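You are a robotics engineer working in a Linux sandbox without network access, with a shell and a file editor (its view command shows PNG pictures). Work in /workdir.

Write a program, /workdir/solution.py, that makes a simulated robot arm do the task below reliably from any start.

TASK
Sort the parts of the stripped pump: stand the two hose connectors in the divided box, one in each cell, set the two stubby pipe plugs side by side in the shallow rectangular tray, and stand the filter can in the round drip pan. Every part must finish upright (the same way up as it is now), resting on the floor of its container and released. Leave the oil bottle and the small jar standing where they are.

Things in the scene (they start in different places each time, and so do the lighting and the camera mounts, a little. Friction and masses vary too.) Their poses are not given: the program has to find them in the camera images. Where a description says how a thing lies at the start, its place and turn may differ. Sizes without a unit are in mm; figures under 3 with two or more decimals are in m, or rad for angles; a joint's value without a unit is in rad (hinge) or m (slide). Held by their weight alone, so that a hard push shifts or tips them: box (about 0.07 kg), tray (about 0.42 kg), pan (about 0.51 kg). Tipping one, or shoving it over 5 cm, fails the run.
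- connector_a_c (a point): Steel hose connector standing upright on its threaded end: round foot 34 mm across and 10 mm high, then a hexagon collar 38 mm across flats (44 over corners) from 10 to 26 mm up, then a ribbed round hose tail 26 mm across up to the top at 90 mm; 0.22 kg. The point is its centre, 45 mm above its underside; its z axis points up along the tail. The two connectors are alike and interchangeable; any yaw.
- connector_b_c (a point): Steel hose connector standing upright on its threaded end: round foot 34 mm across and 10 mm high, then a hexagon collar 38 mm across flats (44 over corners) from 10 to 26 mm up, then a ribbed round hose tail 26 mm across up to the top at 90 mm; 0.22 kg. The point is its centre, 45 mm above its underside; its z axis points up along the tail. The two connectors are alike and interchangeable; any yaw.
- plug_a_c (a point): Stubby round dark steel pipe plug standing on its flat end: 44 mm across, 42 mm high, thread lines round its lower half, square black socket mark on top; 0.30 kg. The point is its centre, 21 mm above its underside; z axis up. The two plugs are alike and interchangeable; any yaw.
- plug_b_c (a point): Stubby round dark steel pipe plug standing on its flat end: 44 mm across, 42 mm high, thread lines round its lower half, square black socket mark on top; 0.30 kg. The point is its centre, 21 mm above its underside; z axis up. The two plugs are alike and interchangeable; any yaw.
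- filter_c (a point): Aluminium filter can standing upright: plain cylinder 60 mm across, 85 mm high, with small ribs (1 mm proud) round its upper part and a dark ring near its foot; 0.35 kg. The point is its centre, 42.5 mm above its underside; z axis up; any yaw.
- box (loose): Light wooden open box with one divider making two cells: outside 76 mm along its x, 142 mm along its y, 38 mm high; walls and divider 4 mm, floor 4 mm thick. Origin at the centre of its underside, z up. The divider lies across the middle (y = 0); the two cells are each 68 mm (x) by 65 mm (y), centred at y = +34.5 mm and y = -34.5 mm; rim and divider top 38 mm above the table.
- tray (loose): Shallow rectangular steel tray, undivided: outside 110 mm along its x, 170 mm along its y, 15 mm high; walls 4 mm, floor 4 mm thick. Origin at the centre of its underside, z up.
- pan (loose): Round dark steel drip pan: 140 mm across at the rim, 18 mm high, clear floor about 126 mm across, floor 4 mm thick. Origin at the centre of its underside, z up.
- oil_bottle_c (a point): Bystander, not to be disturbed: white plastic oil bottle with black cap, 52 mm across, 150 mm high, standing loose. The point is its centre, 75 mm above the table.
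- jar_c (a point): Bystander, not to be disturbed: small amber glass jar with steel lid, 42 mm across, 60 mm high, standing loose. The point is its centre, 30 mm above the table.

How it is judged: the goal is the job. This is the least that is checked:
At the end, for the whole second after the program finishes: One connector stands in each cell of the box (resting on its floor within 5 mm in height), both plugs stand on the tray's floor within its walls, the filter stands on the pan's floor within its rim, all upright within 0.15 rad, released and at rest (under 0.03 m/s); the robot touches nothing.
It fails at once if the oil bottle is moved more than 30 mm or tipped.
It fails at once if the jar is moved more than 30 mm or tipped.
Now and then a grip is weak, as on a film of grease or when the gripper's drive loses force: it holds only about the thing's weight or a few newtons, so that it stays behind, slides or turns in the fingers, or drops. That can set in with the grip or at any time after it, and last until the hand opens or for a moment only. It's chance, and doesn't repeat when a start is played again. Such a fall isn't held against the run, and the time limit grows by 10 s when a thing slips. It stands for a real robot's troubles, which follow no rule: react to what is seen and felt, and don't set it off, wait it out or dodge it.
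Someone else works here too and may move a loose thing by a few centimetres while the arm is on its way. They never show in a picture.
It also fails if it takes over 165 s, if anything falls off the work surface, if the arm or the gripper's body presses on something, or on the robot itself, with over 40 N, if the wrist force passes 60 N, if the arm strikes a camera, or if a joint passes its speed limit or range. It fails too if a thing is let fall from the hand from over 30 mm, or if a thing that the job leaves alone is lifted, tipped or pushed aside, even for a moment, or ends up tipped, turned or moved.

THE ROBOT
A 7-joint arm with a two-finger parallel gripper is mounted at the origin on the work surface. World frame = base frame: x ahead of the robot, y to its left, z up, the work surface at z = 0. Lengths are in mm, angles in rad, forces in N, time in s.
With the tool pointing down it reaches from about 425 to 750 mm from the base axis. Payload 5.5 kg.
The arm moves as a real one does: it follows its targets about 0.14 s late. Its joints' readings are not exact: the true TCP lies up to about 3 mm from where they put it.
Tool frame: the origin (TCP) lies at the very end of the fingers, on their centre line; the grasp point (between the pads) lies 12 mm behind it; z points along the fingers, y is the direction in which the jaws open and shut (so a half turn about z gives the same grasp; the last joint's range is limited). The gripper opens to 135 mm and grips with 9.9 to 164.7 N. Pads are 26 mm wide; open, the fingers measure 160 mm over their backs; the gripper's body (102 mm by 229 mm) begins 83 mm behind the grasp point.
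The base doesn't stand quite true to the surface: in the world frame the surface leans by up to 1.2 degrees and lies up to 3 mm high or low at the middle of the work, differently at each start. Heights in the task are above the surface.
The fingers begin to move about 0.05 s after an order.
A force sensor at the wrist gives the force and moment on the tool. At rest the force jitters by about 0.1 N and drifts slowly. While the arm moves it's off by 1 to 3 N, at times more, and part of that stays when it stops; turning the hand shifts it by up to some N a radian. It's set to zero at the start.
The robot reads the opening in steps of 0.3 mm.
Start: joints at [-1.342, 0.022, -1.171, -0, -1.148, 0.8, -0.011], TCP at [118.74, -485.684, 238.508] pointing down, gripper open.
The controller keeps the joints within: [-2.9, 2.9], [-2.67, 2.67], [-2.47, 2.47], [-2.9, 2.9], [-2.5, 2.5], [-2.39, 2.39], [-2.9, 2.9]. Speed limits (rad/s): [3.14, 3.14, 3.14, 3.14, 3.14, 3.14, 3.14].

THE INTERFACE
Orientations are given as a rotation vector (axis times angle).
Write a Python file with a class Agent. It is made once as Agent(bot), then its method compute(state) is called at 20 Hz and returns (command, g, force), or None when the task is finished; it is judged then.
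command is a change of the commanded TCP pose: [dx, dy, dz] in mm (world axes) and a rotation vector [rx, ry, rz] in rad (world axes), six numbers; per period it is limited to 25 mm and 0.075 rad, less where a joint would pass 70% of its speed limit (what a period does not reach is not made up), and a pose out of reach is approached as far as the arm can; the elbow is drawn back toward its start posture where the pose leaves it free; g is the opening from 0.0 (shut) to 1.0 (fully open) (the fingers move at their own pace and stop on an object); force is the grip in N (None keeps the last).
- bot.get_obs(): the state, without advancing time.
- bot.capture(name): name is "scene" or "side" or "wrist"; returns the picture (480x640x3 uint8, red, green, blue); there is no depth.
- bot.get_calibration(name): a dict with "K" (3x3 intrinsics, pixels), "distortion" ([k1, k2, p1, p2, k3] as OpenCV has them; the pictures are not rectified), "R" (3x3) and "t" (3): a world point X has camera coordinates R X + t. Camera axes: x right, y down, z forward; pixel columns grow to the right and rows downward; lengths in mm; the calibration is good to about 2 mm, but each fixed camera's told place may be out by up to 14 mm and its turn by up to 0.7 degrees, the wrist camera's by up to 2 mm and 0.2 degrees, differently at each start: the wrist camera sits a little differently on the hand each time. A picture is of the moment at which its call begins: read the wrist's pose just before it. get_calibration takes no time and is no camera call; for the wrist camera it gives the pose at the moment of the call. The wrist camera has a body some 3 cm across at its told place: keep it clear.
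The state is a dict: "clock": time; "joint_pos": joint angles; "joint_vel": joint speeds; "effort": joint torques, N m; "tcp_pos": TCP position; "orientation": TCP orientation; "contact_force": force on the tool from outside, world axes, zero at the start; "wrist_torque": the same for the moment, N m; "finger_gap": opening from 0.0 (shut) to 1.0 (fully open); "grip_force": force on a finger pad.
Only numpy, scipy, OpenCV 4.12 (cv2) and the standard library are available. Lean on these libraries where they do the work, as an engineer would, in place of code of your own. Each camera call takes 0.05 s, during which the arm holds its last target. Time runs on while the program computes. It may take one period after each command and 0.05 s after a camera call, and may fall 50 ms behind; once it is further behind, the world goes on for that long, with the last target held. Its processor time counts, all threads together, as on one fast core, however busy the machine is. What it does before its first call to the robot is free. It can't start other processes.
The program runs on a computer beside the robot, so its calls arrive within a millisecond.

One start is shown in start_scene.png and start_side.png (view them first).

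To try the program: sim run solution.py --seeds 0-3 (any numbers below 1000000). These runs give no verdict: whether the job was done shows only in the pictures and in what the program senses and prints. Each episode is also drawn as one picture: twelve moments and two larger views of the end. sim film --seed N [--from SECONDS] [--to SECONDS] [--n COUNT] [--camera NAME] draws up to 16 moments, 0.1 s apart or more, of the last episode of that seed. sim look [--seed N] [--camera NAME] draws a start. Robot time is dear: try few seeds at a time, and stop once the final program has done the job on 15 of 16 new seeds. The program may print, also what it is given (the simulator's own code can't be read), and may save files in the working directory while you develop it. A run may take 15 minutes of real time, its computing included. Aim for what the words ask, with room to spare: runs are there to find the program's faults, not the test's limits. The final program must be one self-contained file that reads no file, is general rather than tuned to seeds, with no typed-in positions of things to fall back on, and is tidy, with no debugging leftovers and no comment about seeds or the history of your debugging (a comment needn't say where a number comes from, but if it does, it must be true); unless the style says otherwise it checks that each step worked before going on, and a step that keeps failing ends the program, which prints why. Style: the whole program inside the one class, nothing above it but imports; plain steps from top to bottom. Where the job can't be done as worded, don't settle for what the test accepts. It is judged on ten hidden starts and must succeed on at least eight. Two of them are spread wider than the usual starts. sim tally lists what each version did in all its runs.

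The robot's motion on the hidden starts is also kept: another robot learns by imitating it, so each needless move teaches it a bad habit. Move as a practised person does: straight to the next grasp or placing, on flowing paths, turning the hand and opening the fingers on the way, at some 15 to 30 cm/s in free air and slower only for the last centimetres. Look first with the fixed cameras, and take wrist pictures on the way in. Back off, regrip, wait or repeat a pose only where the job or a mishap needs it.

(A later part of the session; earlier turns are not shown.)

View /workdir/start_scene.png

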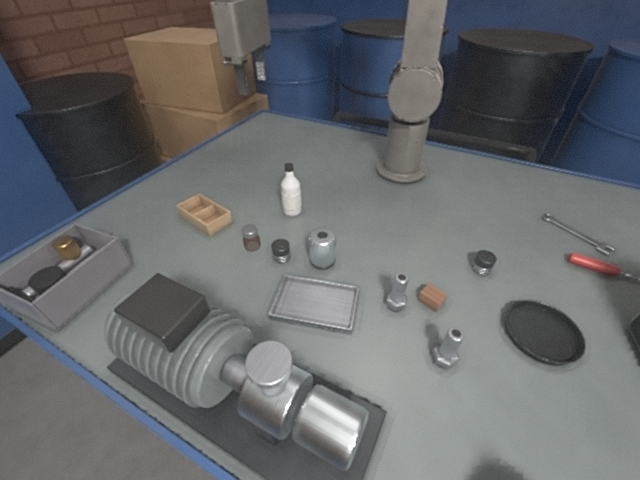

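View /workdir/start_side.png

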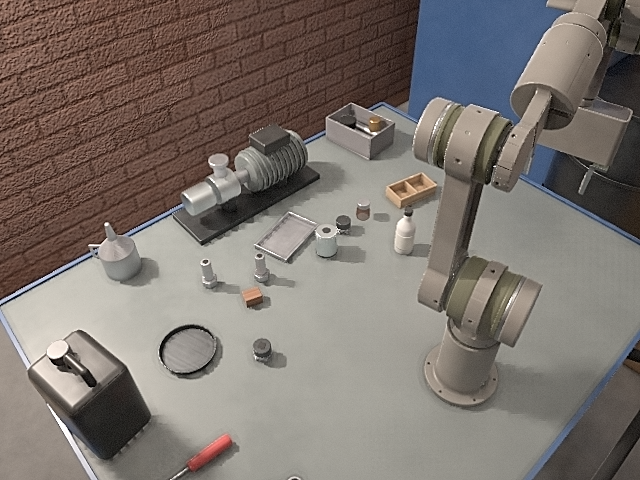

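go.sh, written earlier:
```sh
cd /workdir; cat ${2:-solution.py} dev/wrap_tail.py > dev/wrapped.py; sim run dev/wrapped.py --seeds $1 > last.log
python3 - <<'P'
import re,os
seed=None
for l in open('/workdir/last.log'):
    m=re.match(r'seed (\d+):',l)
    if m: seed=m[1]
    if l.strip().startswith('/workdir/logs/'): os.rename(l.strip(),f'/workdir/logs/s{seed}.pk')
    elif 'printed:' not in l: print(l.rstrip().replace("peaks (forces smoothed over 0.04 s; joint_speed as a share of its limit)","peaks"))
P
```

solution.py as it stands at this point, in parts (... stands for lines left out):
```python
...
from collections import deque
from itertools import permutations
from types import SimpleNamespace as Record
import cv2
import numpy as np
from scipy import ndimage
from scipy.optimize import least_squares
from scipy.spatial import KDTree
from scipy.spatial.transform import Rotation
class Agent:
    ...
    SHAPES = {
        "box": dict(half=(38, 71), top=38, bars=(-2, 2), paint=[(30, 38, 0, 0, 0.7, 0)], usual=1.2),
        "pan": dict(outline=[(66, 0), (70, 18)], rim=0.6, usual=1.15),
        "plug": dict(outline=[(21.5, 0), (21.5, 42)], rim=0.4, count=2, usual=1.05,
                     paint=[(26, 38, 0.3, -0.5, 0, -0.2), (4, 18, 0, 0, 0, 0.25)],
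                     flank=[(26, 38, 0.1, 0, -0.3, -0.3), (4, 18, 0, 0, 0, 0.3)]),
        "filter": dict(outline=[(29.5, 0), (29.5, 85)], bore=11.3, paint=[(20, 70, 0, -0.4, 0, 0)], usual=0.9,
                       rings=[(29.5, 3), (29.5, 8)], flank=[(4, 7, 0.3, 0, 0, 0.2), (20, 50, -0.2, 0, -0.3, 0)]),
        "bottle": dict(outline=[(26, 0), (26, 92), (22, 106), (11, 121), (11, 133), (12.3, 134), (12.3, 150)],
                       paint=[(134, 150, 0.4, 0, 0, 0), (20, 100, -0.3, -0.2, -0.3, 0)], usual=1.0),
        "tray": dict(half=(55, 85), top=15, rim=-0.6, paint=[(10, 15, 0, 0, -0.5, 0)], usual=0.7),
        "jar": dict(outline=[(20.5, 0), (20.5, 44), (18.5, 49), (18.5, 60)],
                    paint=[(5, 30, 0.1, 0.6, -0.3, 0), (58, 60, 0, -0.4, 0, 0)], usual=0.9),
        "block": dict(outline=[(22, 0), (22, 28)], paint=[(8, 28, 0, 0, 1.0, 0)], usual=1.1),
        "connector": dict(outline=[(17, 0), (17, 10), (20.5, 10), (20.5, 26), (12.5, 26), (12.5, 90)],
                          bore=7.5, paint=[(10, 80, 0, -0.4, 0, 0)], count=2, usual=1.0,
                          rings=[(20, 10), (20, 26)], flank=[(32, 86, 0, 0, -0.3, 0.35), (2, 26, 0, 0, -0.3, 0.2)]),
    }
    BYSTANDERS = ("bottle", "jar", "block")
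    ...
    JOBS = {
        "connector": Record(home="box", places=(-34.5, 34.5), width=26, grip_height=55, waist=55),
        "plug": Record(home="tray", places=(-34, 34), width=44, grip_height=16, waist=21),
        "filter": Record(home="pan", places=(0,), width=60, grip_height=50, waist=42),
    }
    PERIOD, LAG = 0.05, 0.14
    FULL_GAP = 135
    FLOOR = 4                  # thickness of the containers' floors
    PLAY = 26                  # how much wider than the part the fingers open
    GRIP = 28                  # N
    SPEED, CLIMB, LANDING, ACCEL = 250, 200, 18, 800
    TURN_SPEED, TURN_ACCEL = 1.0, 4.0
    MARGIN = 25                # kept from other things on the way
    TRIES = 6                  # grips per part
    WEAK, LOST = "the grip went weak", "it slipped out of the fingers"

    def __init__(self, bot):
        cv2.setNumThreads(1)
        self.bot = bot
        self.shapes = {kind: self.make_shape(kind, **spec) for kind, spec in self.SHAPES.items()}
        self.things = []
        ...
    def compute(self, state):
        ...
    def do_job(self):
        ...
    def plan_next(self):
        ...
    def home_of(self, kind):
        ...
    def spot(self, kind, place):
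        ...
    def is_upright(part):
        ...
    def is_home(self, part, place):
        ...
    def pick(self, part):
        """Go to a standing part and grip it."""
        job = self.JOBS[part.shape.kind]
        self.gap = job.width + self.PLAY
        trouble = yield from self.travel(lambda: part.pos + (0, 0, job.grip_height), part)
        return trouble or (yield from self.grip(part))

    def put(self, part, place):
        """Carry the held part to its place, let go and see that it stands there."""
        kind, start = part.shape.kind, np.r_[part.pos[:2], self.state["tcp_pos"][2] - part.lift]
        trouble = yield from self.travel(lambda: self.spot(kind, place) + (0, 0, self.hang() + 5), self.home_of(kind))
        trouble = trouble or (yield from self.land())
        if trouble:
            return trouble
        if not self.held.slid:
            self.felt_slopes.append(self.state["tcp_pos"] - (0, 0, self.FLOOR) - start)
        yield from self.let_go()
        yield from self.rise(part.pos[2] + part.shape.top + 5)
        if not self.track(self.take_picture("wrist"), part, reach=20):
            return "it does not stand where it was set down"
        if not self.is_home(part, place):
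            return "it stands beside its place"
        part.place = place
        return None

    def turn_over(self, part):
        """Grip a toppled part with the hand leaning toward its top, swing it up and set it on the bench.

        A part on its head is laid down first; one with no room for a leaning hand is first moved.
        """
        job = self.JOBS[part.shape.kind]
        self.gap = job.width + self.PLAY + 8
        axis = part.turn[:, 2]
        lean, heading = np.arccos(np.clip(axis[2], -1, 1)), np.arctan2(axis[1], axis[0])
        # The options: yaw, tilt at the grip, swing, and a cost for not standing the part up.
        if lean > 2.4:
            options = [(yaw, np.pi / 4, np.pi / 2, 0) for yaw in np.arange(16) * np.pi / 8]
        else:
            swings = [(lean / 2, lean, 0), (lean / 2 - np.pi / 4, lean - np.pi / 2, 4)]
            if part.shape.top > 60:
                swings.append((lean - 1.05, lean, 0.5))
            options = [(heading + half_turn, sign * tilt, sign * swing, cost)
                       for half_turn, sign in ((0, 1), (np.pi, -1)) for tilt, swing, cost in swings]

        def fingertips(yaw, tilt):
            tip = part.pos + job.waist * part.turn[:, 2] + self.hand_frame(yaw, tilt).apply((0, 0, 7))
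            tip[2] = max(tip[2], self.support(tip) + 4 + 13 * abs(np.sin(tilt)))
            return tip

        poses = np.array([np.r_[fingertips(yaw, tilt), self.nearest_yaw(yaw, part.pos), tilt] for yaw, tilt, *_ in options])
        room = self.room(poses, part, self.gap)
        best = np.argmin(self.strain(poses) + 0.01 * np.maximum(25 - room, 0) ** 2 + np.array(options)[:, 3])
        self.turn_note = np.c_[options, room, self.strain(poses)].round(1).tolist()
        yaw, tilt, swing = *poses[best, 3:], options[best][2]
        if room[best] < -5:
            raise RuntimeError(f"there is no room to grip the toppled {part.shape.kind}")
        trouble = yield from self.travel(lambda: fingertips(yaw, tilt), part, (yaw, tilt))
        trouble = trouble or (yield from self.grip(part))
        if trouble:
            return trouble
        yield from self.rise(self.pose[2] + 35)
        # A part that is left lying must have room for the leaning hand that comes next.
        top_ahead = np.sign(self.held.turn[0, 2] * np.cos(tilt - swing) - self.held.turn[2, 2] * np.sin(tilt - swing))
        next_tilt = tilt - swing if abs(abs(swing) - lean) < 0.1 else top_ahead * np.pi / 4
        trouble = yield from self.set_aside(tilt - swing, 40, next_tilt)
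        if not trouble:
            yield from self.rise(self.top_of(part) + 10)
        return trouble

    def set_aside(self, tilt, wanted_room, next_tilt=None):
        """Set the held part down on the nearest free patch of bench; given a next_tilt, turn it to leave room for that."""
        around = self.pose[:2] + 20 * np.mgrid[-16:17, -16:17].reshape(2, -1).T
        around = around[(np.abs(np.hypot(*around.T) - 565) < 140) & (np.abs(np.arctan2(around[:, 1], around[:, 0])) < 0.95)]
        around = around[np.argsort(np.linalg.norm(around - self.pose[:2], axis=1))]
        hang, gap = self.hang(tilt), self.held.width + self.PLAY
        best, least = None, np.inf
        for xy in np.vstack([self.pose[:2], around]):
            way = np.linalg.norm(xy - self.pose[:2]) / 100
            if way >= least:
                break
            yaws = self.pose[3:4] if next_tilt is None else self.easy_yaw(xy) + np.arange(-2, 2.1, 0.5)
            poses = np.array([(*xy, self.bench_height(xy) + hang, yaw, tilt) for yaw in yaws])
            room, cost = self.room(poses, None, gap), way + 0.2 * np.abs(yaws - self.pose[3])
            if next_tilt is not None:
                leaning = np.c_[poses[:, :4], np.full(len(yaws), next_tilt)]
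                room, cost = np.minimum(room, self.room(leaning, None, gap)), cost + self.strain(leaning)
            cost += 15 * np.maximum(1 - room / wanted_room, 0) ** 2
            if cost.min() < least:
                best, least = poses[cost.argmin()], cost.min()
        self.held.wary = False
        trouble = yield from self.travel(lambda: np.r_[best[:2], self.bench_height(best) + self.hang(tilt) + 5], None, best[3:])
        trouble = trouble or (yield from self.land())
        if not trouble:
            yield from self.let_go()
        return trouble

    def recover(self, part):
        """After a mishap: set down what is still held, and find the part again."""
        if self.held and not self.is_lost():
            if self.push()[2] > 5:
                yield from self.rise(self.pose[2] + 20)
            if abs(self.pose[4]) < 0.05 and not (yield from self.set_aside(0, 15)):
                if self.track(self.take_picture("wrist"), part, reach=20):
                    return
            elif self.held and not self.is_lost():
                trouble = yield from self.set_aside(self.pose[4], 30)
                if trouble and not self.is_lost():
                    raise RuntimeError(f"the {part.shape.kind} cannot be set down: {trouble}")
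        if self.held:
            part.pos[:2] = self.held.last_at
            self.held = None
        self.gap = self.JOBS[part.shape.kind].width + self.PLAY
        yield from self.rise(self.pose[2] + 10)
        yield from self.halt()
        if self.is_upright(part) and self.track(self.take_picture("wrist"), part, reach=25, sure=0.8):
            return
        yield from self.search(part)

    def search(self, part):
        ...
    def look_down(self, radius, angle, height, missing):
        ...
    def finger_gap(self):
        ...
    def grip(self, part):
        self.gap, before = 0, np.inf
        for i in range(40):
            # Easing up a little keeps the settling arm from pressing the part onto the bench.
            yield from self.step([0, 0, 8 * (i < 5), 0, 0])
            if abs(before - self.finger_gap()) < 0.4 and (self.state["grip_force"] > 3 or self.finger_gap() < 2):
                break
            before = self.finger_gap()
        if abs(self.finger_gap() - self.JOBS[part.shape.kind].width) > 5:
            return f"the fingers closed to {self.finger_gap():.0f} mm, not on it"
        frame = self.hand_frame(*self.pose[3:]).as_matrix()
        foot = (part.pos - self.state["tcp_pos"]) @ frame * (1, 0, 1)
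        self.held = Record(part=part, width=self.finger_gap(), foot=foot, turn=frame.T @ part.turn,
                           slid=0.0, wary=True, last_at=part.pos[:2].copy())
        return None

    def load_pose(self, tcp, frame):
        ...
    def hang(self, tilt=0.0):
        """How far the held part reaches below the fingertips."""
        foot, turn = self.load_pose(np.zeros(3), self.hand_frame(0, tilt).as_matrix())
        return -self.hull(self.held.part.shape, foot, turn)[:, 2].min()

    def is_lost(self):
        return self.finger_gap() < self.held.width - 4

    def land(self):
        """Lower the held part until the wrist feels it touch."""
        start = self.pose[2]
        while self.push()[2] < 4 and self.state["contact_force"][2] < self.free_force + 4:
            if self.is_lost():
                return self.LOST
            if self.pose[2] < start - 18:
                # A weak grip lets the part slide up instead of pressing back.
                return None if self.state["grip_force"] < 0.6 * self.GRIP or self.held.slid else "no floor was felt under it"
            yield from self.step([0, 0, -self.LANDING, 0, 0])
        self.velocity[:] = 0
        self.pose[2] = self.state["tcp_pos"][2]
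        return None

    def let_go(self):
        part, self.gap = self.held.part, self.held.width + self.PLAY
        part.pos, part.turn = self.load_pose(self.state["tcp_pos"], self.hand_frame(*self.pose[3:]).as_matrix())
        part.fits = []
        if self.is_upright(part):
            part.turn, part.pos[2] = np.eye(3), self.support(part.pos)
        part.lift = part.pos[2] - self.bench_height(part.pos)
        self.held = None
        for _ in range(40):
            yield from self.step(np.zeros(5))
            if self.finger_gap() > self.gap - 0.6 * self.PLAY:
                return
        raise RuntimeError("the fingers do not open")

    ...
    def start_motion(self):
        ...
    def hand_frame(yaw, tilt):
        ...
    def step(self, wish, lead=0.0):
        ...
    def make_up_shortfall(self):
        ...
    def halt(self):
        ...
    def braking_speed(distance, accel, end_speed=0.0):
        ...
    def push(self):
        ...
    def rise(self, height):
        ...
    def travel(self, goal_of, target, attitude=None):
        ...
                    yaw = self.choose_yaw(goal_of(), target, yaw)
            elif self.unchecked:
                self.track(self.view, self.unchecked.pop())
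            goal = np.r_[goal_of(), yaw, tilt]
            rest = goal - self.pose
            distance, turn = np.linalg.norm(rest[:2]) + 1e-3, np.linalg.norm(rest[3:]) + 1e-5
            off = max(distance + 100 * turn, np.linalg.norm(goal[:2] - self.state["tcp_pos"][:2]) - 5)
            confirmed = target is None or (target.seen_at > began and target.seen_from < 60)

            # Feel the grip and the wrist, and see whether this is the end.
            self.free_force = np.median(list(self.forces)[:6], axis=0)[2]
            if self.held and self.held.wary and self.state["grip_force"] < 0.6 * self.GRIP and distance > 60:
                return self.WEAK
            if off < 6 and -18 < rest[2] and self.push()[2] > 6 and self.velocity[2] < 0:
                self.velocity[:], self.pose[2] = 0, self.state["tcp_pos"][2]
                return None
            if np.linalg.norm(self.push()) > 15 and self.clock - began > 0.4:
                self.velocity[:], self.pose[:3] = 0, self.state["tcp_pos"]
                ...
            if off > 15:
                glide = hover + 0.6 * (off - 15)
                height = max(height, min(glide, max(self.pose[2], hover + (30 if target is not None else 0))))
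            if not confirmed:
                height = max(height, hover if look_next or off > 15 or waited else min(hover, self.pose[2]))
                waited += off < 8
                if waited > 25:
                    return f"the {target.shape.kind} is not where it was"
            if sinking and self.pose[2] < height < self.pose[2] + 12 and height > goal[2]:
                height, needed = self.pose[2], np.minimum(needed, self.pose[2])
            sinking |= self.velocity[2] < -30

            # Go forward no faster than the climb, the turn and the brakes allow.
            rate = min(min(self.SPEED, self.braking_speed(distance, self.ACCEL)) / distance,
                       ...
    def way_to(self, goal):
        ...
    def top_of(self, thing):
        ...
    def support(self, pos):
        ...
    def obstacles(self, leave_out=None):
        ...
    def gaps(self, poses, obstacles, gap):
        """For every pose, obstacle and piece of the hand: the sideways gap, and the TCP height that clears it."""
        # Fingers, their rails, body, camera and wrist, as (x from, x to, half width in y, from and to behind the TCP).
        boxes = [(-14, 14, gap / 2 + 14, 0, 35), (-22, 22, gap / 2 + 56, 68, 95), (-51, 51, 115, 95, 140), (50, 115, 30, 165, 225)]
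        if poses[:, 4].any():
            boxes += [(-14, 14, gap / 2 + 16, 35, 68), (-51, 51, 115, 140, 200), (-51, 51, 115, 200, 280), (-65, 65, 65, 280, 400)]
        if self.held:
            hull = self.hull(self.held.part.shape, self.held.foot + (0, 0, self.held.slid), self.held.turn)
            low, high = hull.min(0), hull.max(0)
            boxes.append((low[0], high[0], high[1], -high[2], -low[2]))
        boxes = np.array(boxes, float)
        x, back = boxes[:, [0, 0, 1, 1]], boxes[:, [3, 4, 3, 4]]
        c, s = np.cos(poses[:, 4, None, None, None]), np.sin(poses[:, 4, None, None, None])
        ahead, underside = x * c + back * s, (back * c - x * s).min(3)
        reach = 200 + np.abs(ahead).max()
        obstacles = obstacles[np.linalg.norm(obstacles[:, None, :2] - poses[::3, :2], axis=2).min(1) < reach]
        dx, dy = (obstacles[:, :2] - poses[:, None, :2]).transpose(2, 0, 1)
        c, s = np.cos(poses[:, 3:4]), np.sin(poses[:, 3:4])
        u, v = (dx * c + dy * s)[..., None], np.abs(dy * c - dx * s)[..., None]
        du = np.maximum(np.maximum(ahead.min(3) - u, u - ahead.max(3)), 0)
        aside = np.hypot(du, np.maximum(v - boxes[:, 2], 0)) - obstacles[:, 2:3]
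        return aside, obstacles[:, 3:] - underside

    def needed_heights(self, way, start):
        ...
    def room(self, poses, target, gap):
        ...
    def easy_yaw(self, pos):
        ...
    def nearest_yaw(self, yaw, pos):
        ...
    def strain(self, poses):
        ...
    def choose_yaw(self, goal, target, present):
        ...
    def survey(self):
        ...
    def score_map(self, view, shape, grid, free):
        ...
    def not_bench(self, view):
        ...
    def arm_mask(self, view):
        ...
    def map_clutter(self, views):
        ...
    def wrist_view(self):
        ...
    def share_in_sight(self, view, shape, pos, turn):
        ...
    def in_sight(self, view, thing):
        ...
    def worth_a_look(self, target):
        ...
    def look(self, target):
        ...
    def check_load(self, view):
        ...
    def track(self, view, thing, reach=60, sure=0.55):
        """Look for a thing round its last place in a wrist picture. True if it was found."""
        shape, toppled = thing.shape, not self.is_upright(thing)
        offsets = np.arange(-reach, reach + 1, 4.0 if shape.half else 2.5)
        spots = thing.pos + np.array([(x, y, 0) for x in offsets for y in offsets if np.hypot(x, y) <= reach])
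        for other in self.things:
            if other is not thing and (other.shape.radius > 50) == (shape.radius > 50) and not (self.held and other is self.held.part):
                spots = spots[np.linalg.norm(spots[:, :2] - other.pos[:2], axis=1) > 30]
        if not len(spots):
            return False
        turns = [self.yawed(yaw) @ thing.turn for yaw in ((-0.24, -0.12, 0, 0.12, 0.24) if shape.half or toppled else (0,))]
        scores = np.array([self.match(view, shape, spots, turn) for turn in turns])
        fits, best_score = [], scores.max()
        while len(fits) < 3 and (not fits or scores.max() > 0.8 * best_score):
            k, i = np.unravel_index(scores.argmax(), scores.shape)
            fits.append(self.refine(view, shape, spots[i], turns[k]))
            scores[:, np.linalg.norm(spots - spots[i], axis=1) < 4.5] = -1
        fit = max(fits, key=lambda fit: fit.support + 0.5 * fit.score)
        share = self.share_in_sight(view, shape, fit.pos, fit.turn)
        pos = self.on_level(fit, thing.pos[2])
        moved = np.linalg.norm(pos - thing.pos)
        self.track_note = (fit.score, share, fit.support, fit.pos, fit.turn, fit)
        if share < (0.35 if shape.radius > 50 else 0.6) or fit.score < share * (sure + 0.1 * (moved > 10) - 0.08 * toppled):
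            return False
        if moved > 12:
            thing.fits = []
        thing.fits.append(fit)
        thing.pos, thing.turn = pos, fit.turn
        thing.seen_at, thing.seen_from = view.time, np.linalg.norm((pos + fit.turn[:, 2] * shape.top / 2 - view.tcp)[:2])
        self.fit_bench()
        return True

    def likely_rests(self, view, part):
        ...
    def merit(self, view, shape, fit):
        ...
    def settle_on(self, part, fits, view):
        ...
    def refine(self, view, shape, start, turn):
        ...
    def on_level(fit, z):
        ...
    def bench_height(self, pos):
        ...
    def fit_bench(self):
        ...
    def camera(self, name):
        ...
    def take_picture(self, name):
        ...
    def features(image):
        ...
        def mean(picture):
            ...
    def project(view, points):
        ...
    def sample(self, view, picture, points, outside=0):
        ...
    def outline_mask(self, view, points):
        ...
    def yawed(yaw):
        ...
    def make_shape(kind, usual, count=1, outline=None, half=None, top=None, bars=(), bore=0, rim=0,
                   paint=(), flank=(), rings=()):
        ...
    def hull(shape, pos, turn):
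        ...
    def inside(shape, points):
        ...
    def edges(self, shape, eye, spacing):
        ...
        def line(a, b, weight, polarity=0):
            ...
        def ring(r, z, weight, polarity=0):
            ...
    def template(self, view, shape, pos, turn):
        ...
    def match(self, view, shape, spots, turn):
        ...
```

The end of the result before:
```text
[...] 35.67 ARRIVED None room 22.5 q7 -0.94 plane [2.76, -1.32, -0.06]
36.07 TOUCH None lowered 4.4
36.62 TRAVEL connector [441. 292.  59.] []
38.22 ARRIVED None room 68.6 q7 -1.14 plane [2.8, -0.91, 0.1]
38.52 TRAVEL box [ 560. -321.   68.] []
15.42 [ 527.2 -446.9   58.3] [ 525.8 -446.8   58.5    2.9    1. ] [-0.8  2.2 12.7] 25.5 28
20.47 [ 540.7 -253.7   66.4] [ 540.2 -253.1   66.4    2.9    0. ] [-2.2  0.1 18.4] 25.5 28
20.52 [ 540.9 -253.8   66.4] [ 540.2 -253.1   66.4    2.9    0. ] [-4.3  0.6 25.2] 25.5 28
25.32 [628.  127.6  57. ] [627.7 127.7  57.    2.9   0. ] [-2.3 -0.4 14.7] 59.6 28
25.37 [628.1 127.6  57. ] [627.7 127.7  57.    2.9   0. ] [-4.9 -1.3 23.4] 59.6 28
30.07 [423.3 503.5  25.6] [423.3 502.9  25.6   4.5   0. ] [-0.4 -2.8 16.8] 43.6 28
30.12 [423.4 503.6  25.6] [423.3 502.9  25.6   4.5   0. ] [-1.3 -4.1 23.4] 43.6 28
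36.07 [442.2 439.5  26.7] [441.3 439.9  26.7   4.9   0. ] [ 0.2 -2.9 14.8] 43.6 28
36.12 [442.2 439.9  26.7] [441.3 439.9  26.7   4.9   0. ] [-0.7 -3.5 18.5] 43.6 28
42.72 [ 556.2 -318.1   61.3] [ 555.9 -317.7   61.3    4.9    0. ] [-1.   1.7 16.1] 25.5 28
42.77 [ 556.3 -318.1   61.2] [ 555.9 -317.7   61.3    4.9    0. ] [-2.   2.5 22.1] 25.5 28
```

```bash
cd /workdir; python3 dev/show.py s 5 26 27.3;python3 dev/show.py n 5 22.4 37.3 | grep -e connector | grep track; python3 dev/show.py p 5 22.4 37.3; sim film --seed 5 --from 22 --to 28 --n 12 --camera scene
```

View /workdir/m.png

View /workdir/pics/film_66_6.png

```text
26.04 [437.8 -71.5  55.3] [441.5 -76.7  30.8] [0.83, -0.77] [-1.6 -2.7  1.1] 59.9 0.0 5
26.09 [438.6 -72.6  48.9] [441.5 -76.7  25.7] [0.83, -0.77] [-1.9 -3.3  1.5] 59.9 0.0 5
26.14 [439.9 -74.2  41.8] [441.5 -76.7  21.6] [0.83, -0.77] [-1.8 -3.2  1.2] 59.9 0.0 6
26.19 [440.8 -75.1  35. ] [441.5 -76.7  18.2] [0.83, -0.77] [-0.6 -3.7  1. ] 59.9 0.0 6
26.24 [441.2 -75.4  28.9] [441.5 -76.7  15.6] [0.83, -0.77] [-0.1 -2.7 -0.7] 59.9 0.0 7
26.29 [441.4 -75.4  23.7] [441.5 -76.7  13.7] [0.83, -0.77] [-0.6 -3.5 -0.1] 59.9 0.0 7
26.34 [441.4 -75.5  19.3] [441.5 -76.7  12.3] [0.83, -0.77] [ 0.  -3.   0.2] 59.9 0.0 7
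26.39 [441.5 -75.5  15.7] [441.5 -76.7  11.4] [0.83, -0.77] [-0.5 -3.9 -0.3] 59.9 0.0 6
26.44 [441.5 -75.6  13. ] [441.5 -76.7  10.8] [0.83, -0.77] [-0.2 -3.5 -1.3] 59.9 0.0 6
26.49 [441.6 -75.6  10.9] [441.5 -76.7  11.2] [0.83, -0.77] [ 0.1 -3.1 -0.5] 59.9 0.0 1
26.54 [441.6 -75.7   9.5] [441.5 -76.7  11.6] [0.83, -0.77] [ 0.1 -3.5 -0. ] 59.9 0.0 1
26.59 [441.6 -75.6   8.7] [441.5 -76.7  12. ] [0.83, -0.77] [-3.4 -1.7  3.5] 55.8 1.8 1
26.64 [441.4 -74.9   8.5] [441.5 -76.7  12.4] [0.83, -0.77] [-7.   2.1  9.6] 47.5 4.9 1
26.69 [441.5 -75.    8.5] [441.5 -76.7  12.8] [0.83, -0.77] [-5.2  0.4  7.8] 38.3 3.8 1
26.74 [441.6 -75.    8.6] [441.5 -76.7  12.8] [0.83, -0.77] [-4.2 -0.6  6.9] 28.5 3.2 0
26.79 [441.6 -75.    8.6] [441.5 -76.7  12.8] [0.83, -0.77] [-4.4 -0.3  6.4] 26.1 26.9 1
26.84 [441.6 -75.    8.6] [441.5 -76.7  15.4] [0.83, -0.77] [-4.  -0.4  6.2] 26.1 26.9 1
26.89 [441.6 -75.    8.6] [441.5 -76.7  20.6] [0.83, -0.77] [-4.3 -0.3  6.3] 26.1 26.9 0
26.94 [441.7 -75.2   8.5] [441.5 -76.7  28.4] [0.83, -0.77] [ 4.1 -5.2  5.6] 25.5 23.9 1
26.99 [441.8 -75.4   8.8] [441.5 -76.7  38.4] [0.83, -0.77] [ 0.5 -4.2 -1. ] 25.8 4.8 1
27.04 [441.8 -75.4  11.1] [441.5 -76.7  47.6] [0.83, -0.77] [-1.1 -3.2 -3.5] 25.8 4.1 1
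27.09 [442.3 -75.8  16.8] [441.5 -76.7  55.3] [0.83, -0.77] [ 0.2 -3.9 -2.4] 25.8 4.0 1
27.14 [442.7 -76.   25.5] [441.5 -76.7  61.6] [0.83, -0.77] [ 0.1 -3.2  1.7] 23.7 3.2 1
27.19 [442.8 -75.8  35.2] [441.5 -76.7  66.6] [0.83, -0.77] [-0.7 -2.9  1.5] 11.3 0.0 1
27.24 [442.9 -75.8  44.1] [441.5 -76.7  70.4] [0.83, -0.77] [-0.7 -3.   1.4] 3.9 0.0 1
27.29 [443.  -76.   51.7] [441.5 -76.7  88.4] [0.83, -0.77] [ 0.4 -3.1  1.4] 1.5 0.0 131
22.54 track 24 connector True 0.69 0.94 0.34 [468.4, -35.4, 19.2]
22.94 track 25 connector True 0.65 1.0 0.37 [468.9, -35.6, 19.0]
23.34 track 26 connector True 0.59 0.95 0.41 [470.4, -35.9, 18.4]
23.74 track 27 connector True 0.5 0.86 0.35 [473.6, -41.0, 17.9]
25.14 track 28 connector True 0.63 0.87 0.48 [471.1, -36.3, 19.5]
25.54 track 29 connector True 0.56 0.78 0.4 [475.7, -40.3, 18.6]
33.4 track 32 connector True 0.72 1.0 0.45 [470.9, -35.2, 19.5]
33.8 track 33 connector True 0.67 0.94 0.39 [471.3, -35.3, 19.3]
34.65 track 34 connector False 0.38 0.57 0.35 [470.8, -35.3, 18.1]
35.05 track 35 connector False 0.29 0.39 0.38 [474.8, -38.4, 19.0]
35.45 track 36 connector False 0.24 0.32 0.65 [482.7, -45.5, 19.8]
35.85 track 37 connector False 0.41 0.49 0.49 [482.7, -46.0, 19.8]
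picture: /workdir/pics/part_0_5.png
```

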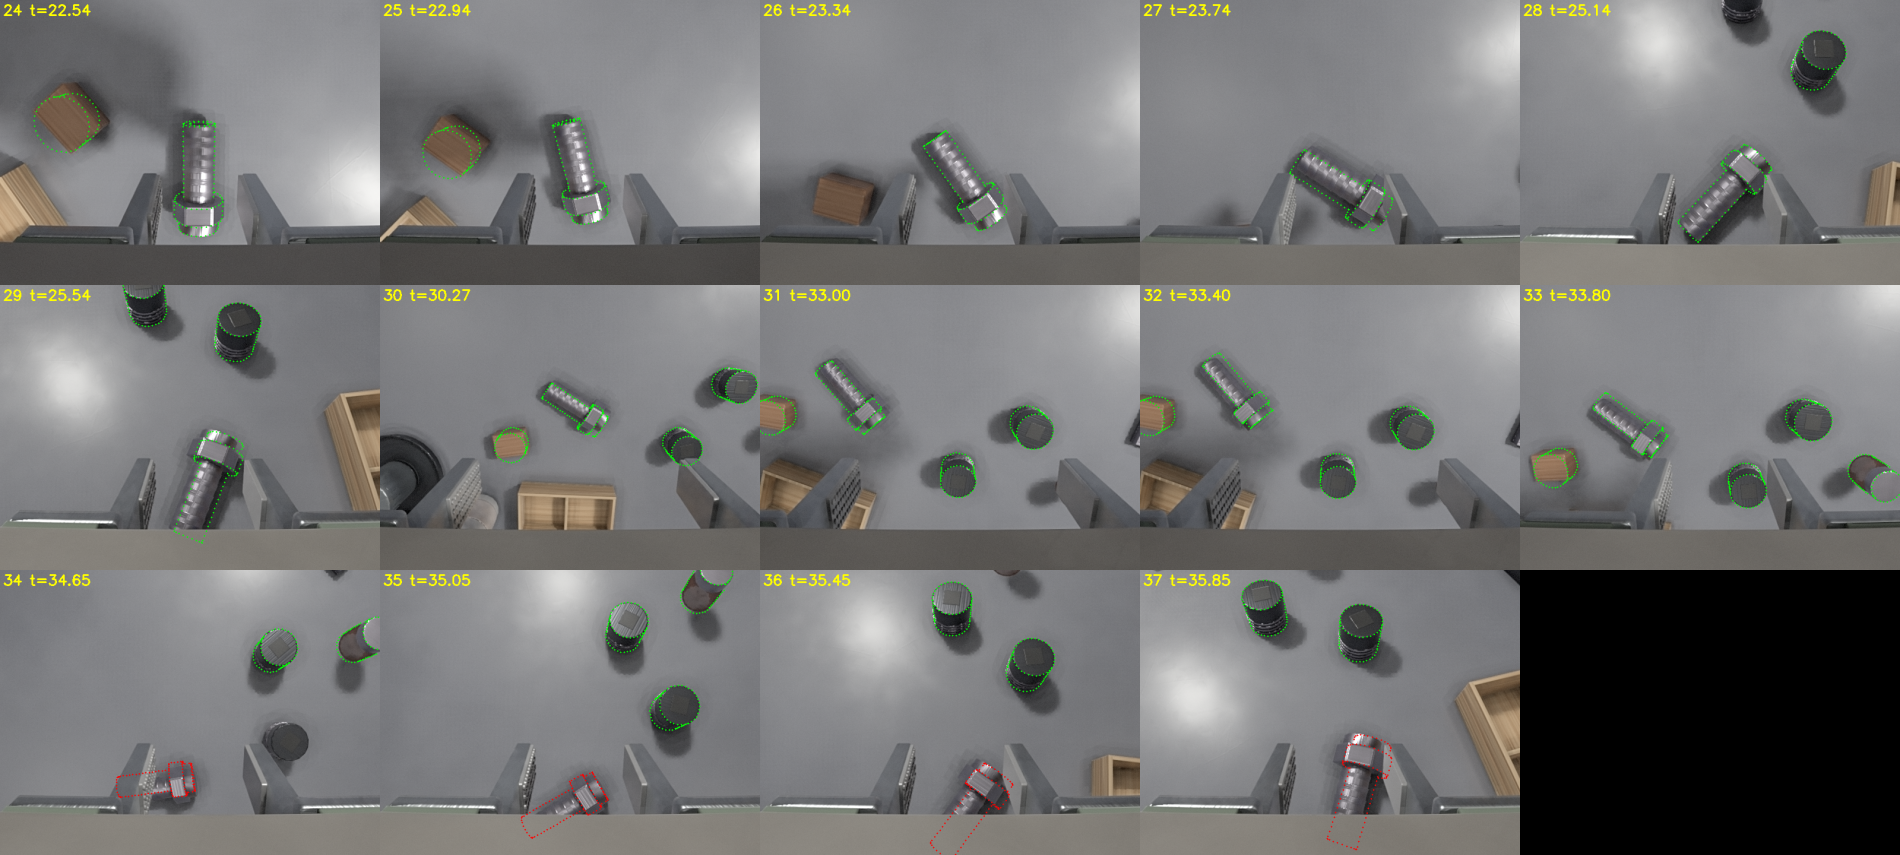

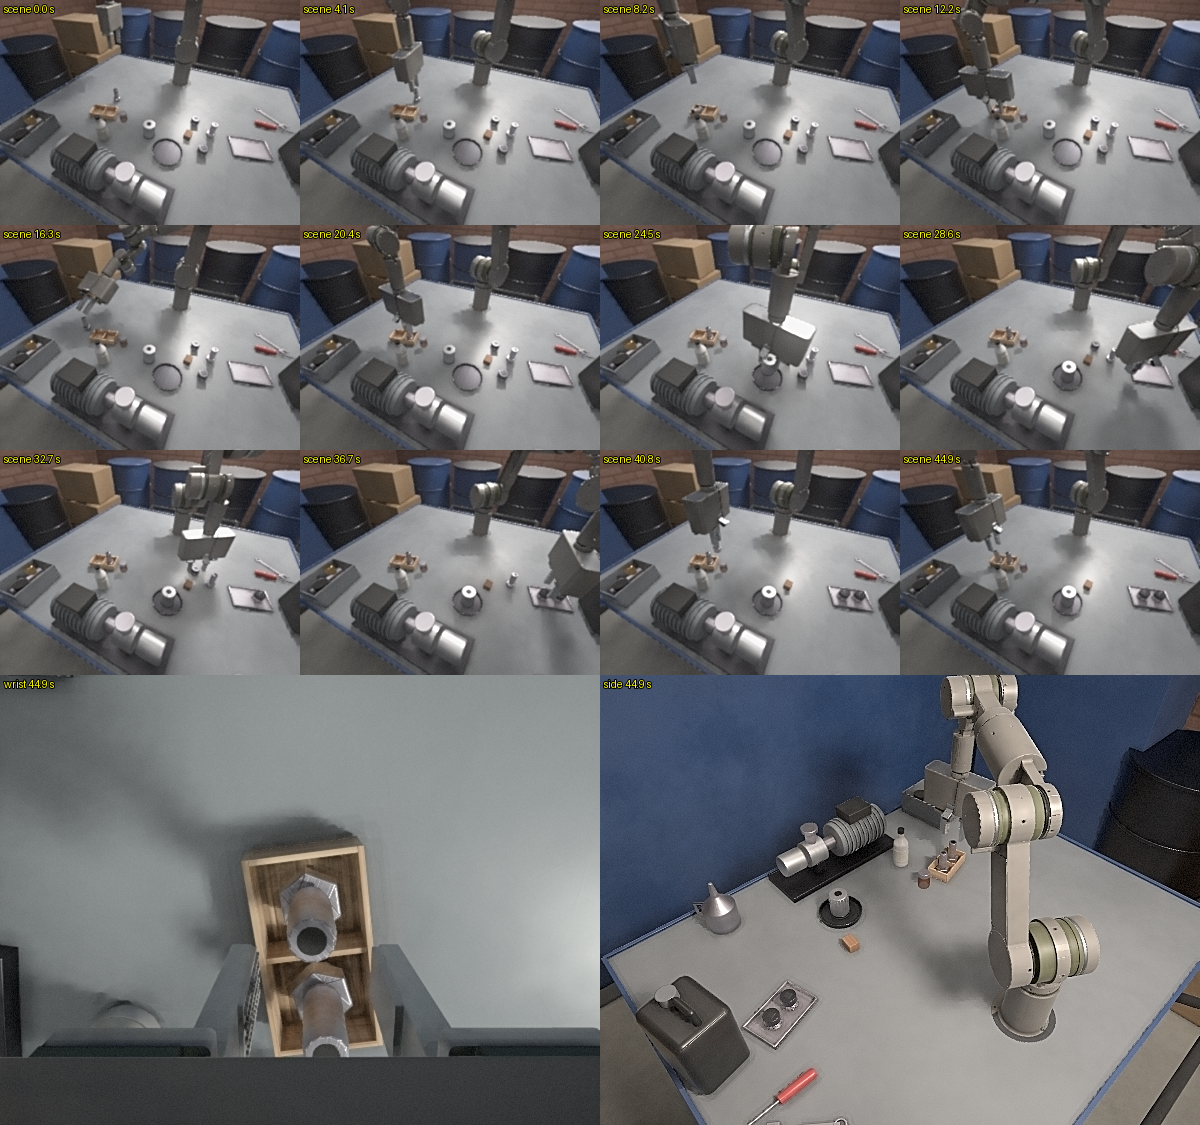

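```bash
cd /workdir; python3 - <<'E'
exec(open('dev/ed.py').read())
rep("self.support(tip) + 4 + 13 * abs(np.sin(tilt))","self.support(tip) + 5 + 14 * abs(np.sin(tilt))")
rep("+ np.array(options)[:, 3])","+ np.array(options)[:, 3]\n                         + 0.3 * np.abs(poses[:, 3] - self.pose[3]))")
rep("confirmed = target is None or (target.seen_at > began and target.seen_from < 60)","confirmed = attitude is not None or (target.seen_at > max(began, self.last_look - 0.5) and target.seen_from < 60)")
rep("if share < (0.35 if shape.radius > 50 else 0.6) or","if share < (0.35 if shape.radius > 50 else 0.6 + 0.3 * toppled) or")
rep('''return f"the {target.shape.kind} is not where it was"''','return self.UNSEEN')
rep('''    WEAK, LOST = "the grip went weak", "it slipped out of the fingers"''','''    WEAK, LOST, UNSEEN = "the grip went weak", "it slipped out of the fingers", "the goal is not where it was"''')
between("    def put(","        yield from self.let_go()",'''    def put(self, part, place):
        """Carry the held part to its place, let go and see that it stands there."""
        kind, home = part.shape.kind, self.home_of(part.shape.kind)
        start = np.r_[part.pos[:2], self.state["tcp_pos"][2] - part.lift]

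        def over_place():
            return self.spot(kind, place) + (0, 0, self.hang() + 4)

        trouble = yield from self.travel(over_place, home)
        if trouble == self.UNSEEN:
            view = yield from self.look_down(np.hypot(*home.pos[:2]) + 70, np.arctan2(home.pos[1], home.pos[0]), 240, home)
            if not self.track(view, home, reach=150):
                raise RuntimeError(f"the {home.shape.kind} is nowhere to be seen")
            trouble = yield from self.travel(over_place, home)
        trouble = trouble or (yield from self.land())
        if trouble:
            return trouble
        if self.held.touched and not self.held.slid:
            self.felt_slopes.append(self.state["tcp_pos"] - (0, 0, self.FLOOR) - start)
''')
rep("self.hang(tilt) + 5]","self.hang(tilt) + 4]")
between("    def land(self):","    def let_go",'''    def land(self):
        """Lower the held part until the wrist feels it touch, or until it must be down: a weak grip gives way unfelt."""
        lowest = self.support(self.pose) + 5 + 14 * abs(np.sin(self.pose[4]))
        lowest = max(lowest, self.pose[2] - (9 if self.is_weak() else 18))
        while self.pose[2] > lowest and self.state["contact_force"][2] < self.free_force + 5:
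            if self.is_lost():
                return self.LOST
            yield from self.step([0, 0, -self.LANDING, 0, 0])
        self.held.touched = self.pose[2] > lowest
        self.velocity[:], self.pose[2] = 0, self.state["tcp_pos"][2] + 0.3
        return None

''')
rep("    def land(self):",'''    def is_weak(self):
        return self.state["grip_force"] < 0.6 * self.GRIP

    def land(self):''')
rep('''self.held.wary and self.state["grip_force"] < 0.6 * self.GRIP and distance > 60''','''self.held.wary and self.is_weak() and distance > 60''')
rep("slid=0.0, wary=True,","slid=0.0, wary=True, touched=False,")
between("        if self.held and not self.is_lost():\n            if self.push()","        if self.held:\n            part.pos[:2]",'''        if self.held and not self.is_lost():
            if self.push()[2] > 5:
                yield from self.rise(self.pose[2] + 10)
            trouble = yield from self.set_aside(self.pose[4], 12)
            if trouble and trouble != self.LOST:
                raise RuntimeError(f"the {part.shape.kind} cannot be set down: {trouble}")
            if not trouble and self.track(self.take_picture("wrist"), part, reach=15):
                return
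''')
save()
E
bash dev/go.sh 12-19; for s in $(seq 12 19); do echo $s $(python3 dev/show.py N $s | awk '/TOUCH/{printf "%s ",$5} /ARRIVED/{r=r" "$5} END{print "room",r}'); done
```

```text
seed 12: ran (35.31 s, 2.11 s of it while the program computed)
  peaks: {'wrist_N': 18.4, 'joint_speed': 0.35}
    All five parts are put away after 33.9 s.
seed 13: ran (34.25 s, 2.0 s of it while the program computed)
  peaks: {'wrist_N': 18.44, 'joint_speed': 0.38}; upsets: ['connector_a was moved 32 mm at 14.7 s']
    23.2 s, plug: it slipped out of the fingers
    All five parts are put away after 32.9 s.
seed 14: ran (33.51 s, 2.06 s of it while the program computed)
  peaks: {'wrist_N': 18.47, 'joint_speed': 0.29}
    All five parts are put away after 32.1 s.
seed 15: ran (35.77 s, 1.92 s of it while the program computed)
  peaks: {'wrist_N': 19.33, 'joint_speed': 0.41}
    All five parts are put away after 34.4 s.
seed 16: ran (35.6 s, 1.95 s of it while the program computed)
  peaks: {'wrist_N': 22.88, 'joint_speed': 0.46}; upsets: ['connector_a was moved 20 mm at 6.8 s']
    All five parts are put away after 34.2 s.
seed 17: ran (31.47 s, 1.97 s of it while the program computed)
  peaks: {'wrist_N': 19.64, 'joint_speed': 0.34}
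    All five parts are put away after 30.1 s.
seed 18: ran (32.52 s, 2.17 s of it while the program computed)
  peaks: {'wrist_N': 18.42, 'joint_speed': 0.3}; upsets: ['connector_a was moved 35 mm at 5.7 s']
    All five parts are put away after 31.1 s.
seed 19: ran (34.31 s, 1.86 s of it while the program computed)
  peaks: {'wrist_N': 17.41, 'joint_speed': 0.31}
    All five parts are put away after 32.9 s.
seed 12 drawn, picture: /workdir/pics/film_74_12.png
seed 13 drawn, picture: /workdir/pics/film_74_13.png
seed 14 drawn, picture: /workdir/pics/film_74_14.png
seed 15 drawn, picture: /workdir/pics/film_74_15.png
seed 16 drawn, picture: /workdir/pics/film_74_16.png
seed 17 drawn, picture: /workdir/pics/film_74_17.png
seed 18 drawn, picture: /workdir/pics/film_74_18.png
seed 19 drawn, picture: /workdir/pics/film_74_19.png
8 run
12 4.6 5.1 4.7 3.6 -0.3 room 58.7 100.0 52.0 50.5 74.6 25.9 98.1 21.2 62.2 27.3
13 5.0 1.9 6.3 6.3 4.3 room 27.5 41.8 28.8 63.3 100.0 22.4 29.0 out 50.4 100.0 68.0 23.0
14 6.0 2.6 5.4 4.8 3.9 room 45.0 61.7 68.4 21.9 55.9 96.2 37.4 32.1 66.7 29.2
15 8.4 2.0 5.5 2.4 7.6 room 38.3 100.0 67.6 67.2 26.5 21.5 62.8 52.3 33.5 28.2
16 6.9 6.5 4.6 3.7 1.7 room 26.7 68.2 22.9 31.0 29.4 100.0 37.1 21.9 37.0 25.4
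17 -1.3 3.8 3.5 3.8 5.2 room 44.7 60.1 59.9 28.9 30.8 100.0 57.6 22.9 44.7 20.5
18 -0.2 6.7 3.7 4.5 3.5 room 79.0 46.8 23.5 100.0 33.5 18.1 32.7 22.7 36.0 42.6
19 4.0 1.9 4.4 4.1 4.1 room 40.7 83.8 34.5 50.3 66.4 29.7 37.4 16.2 34.9 19.2
```

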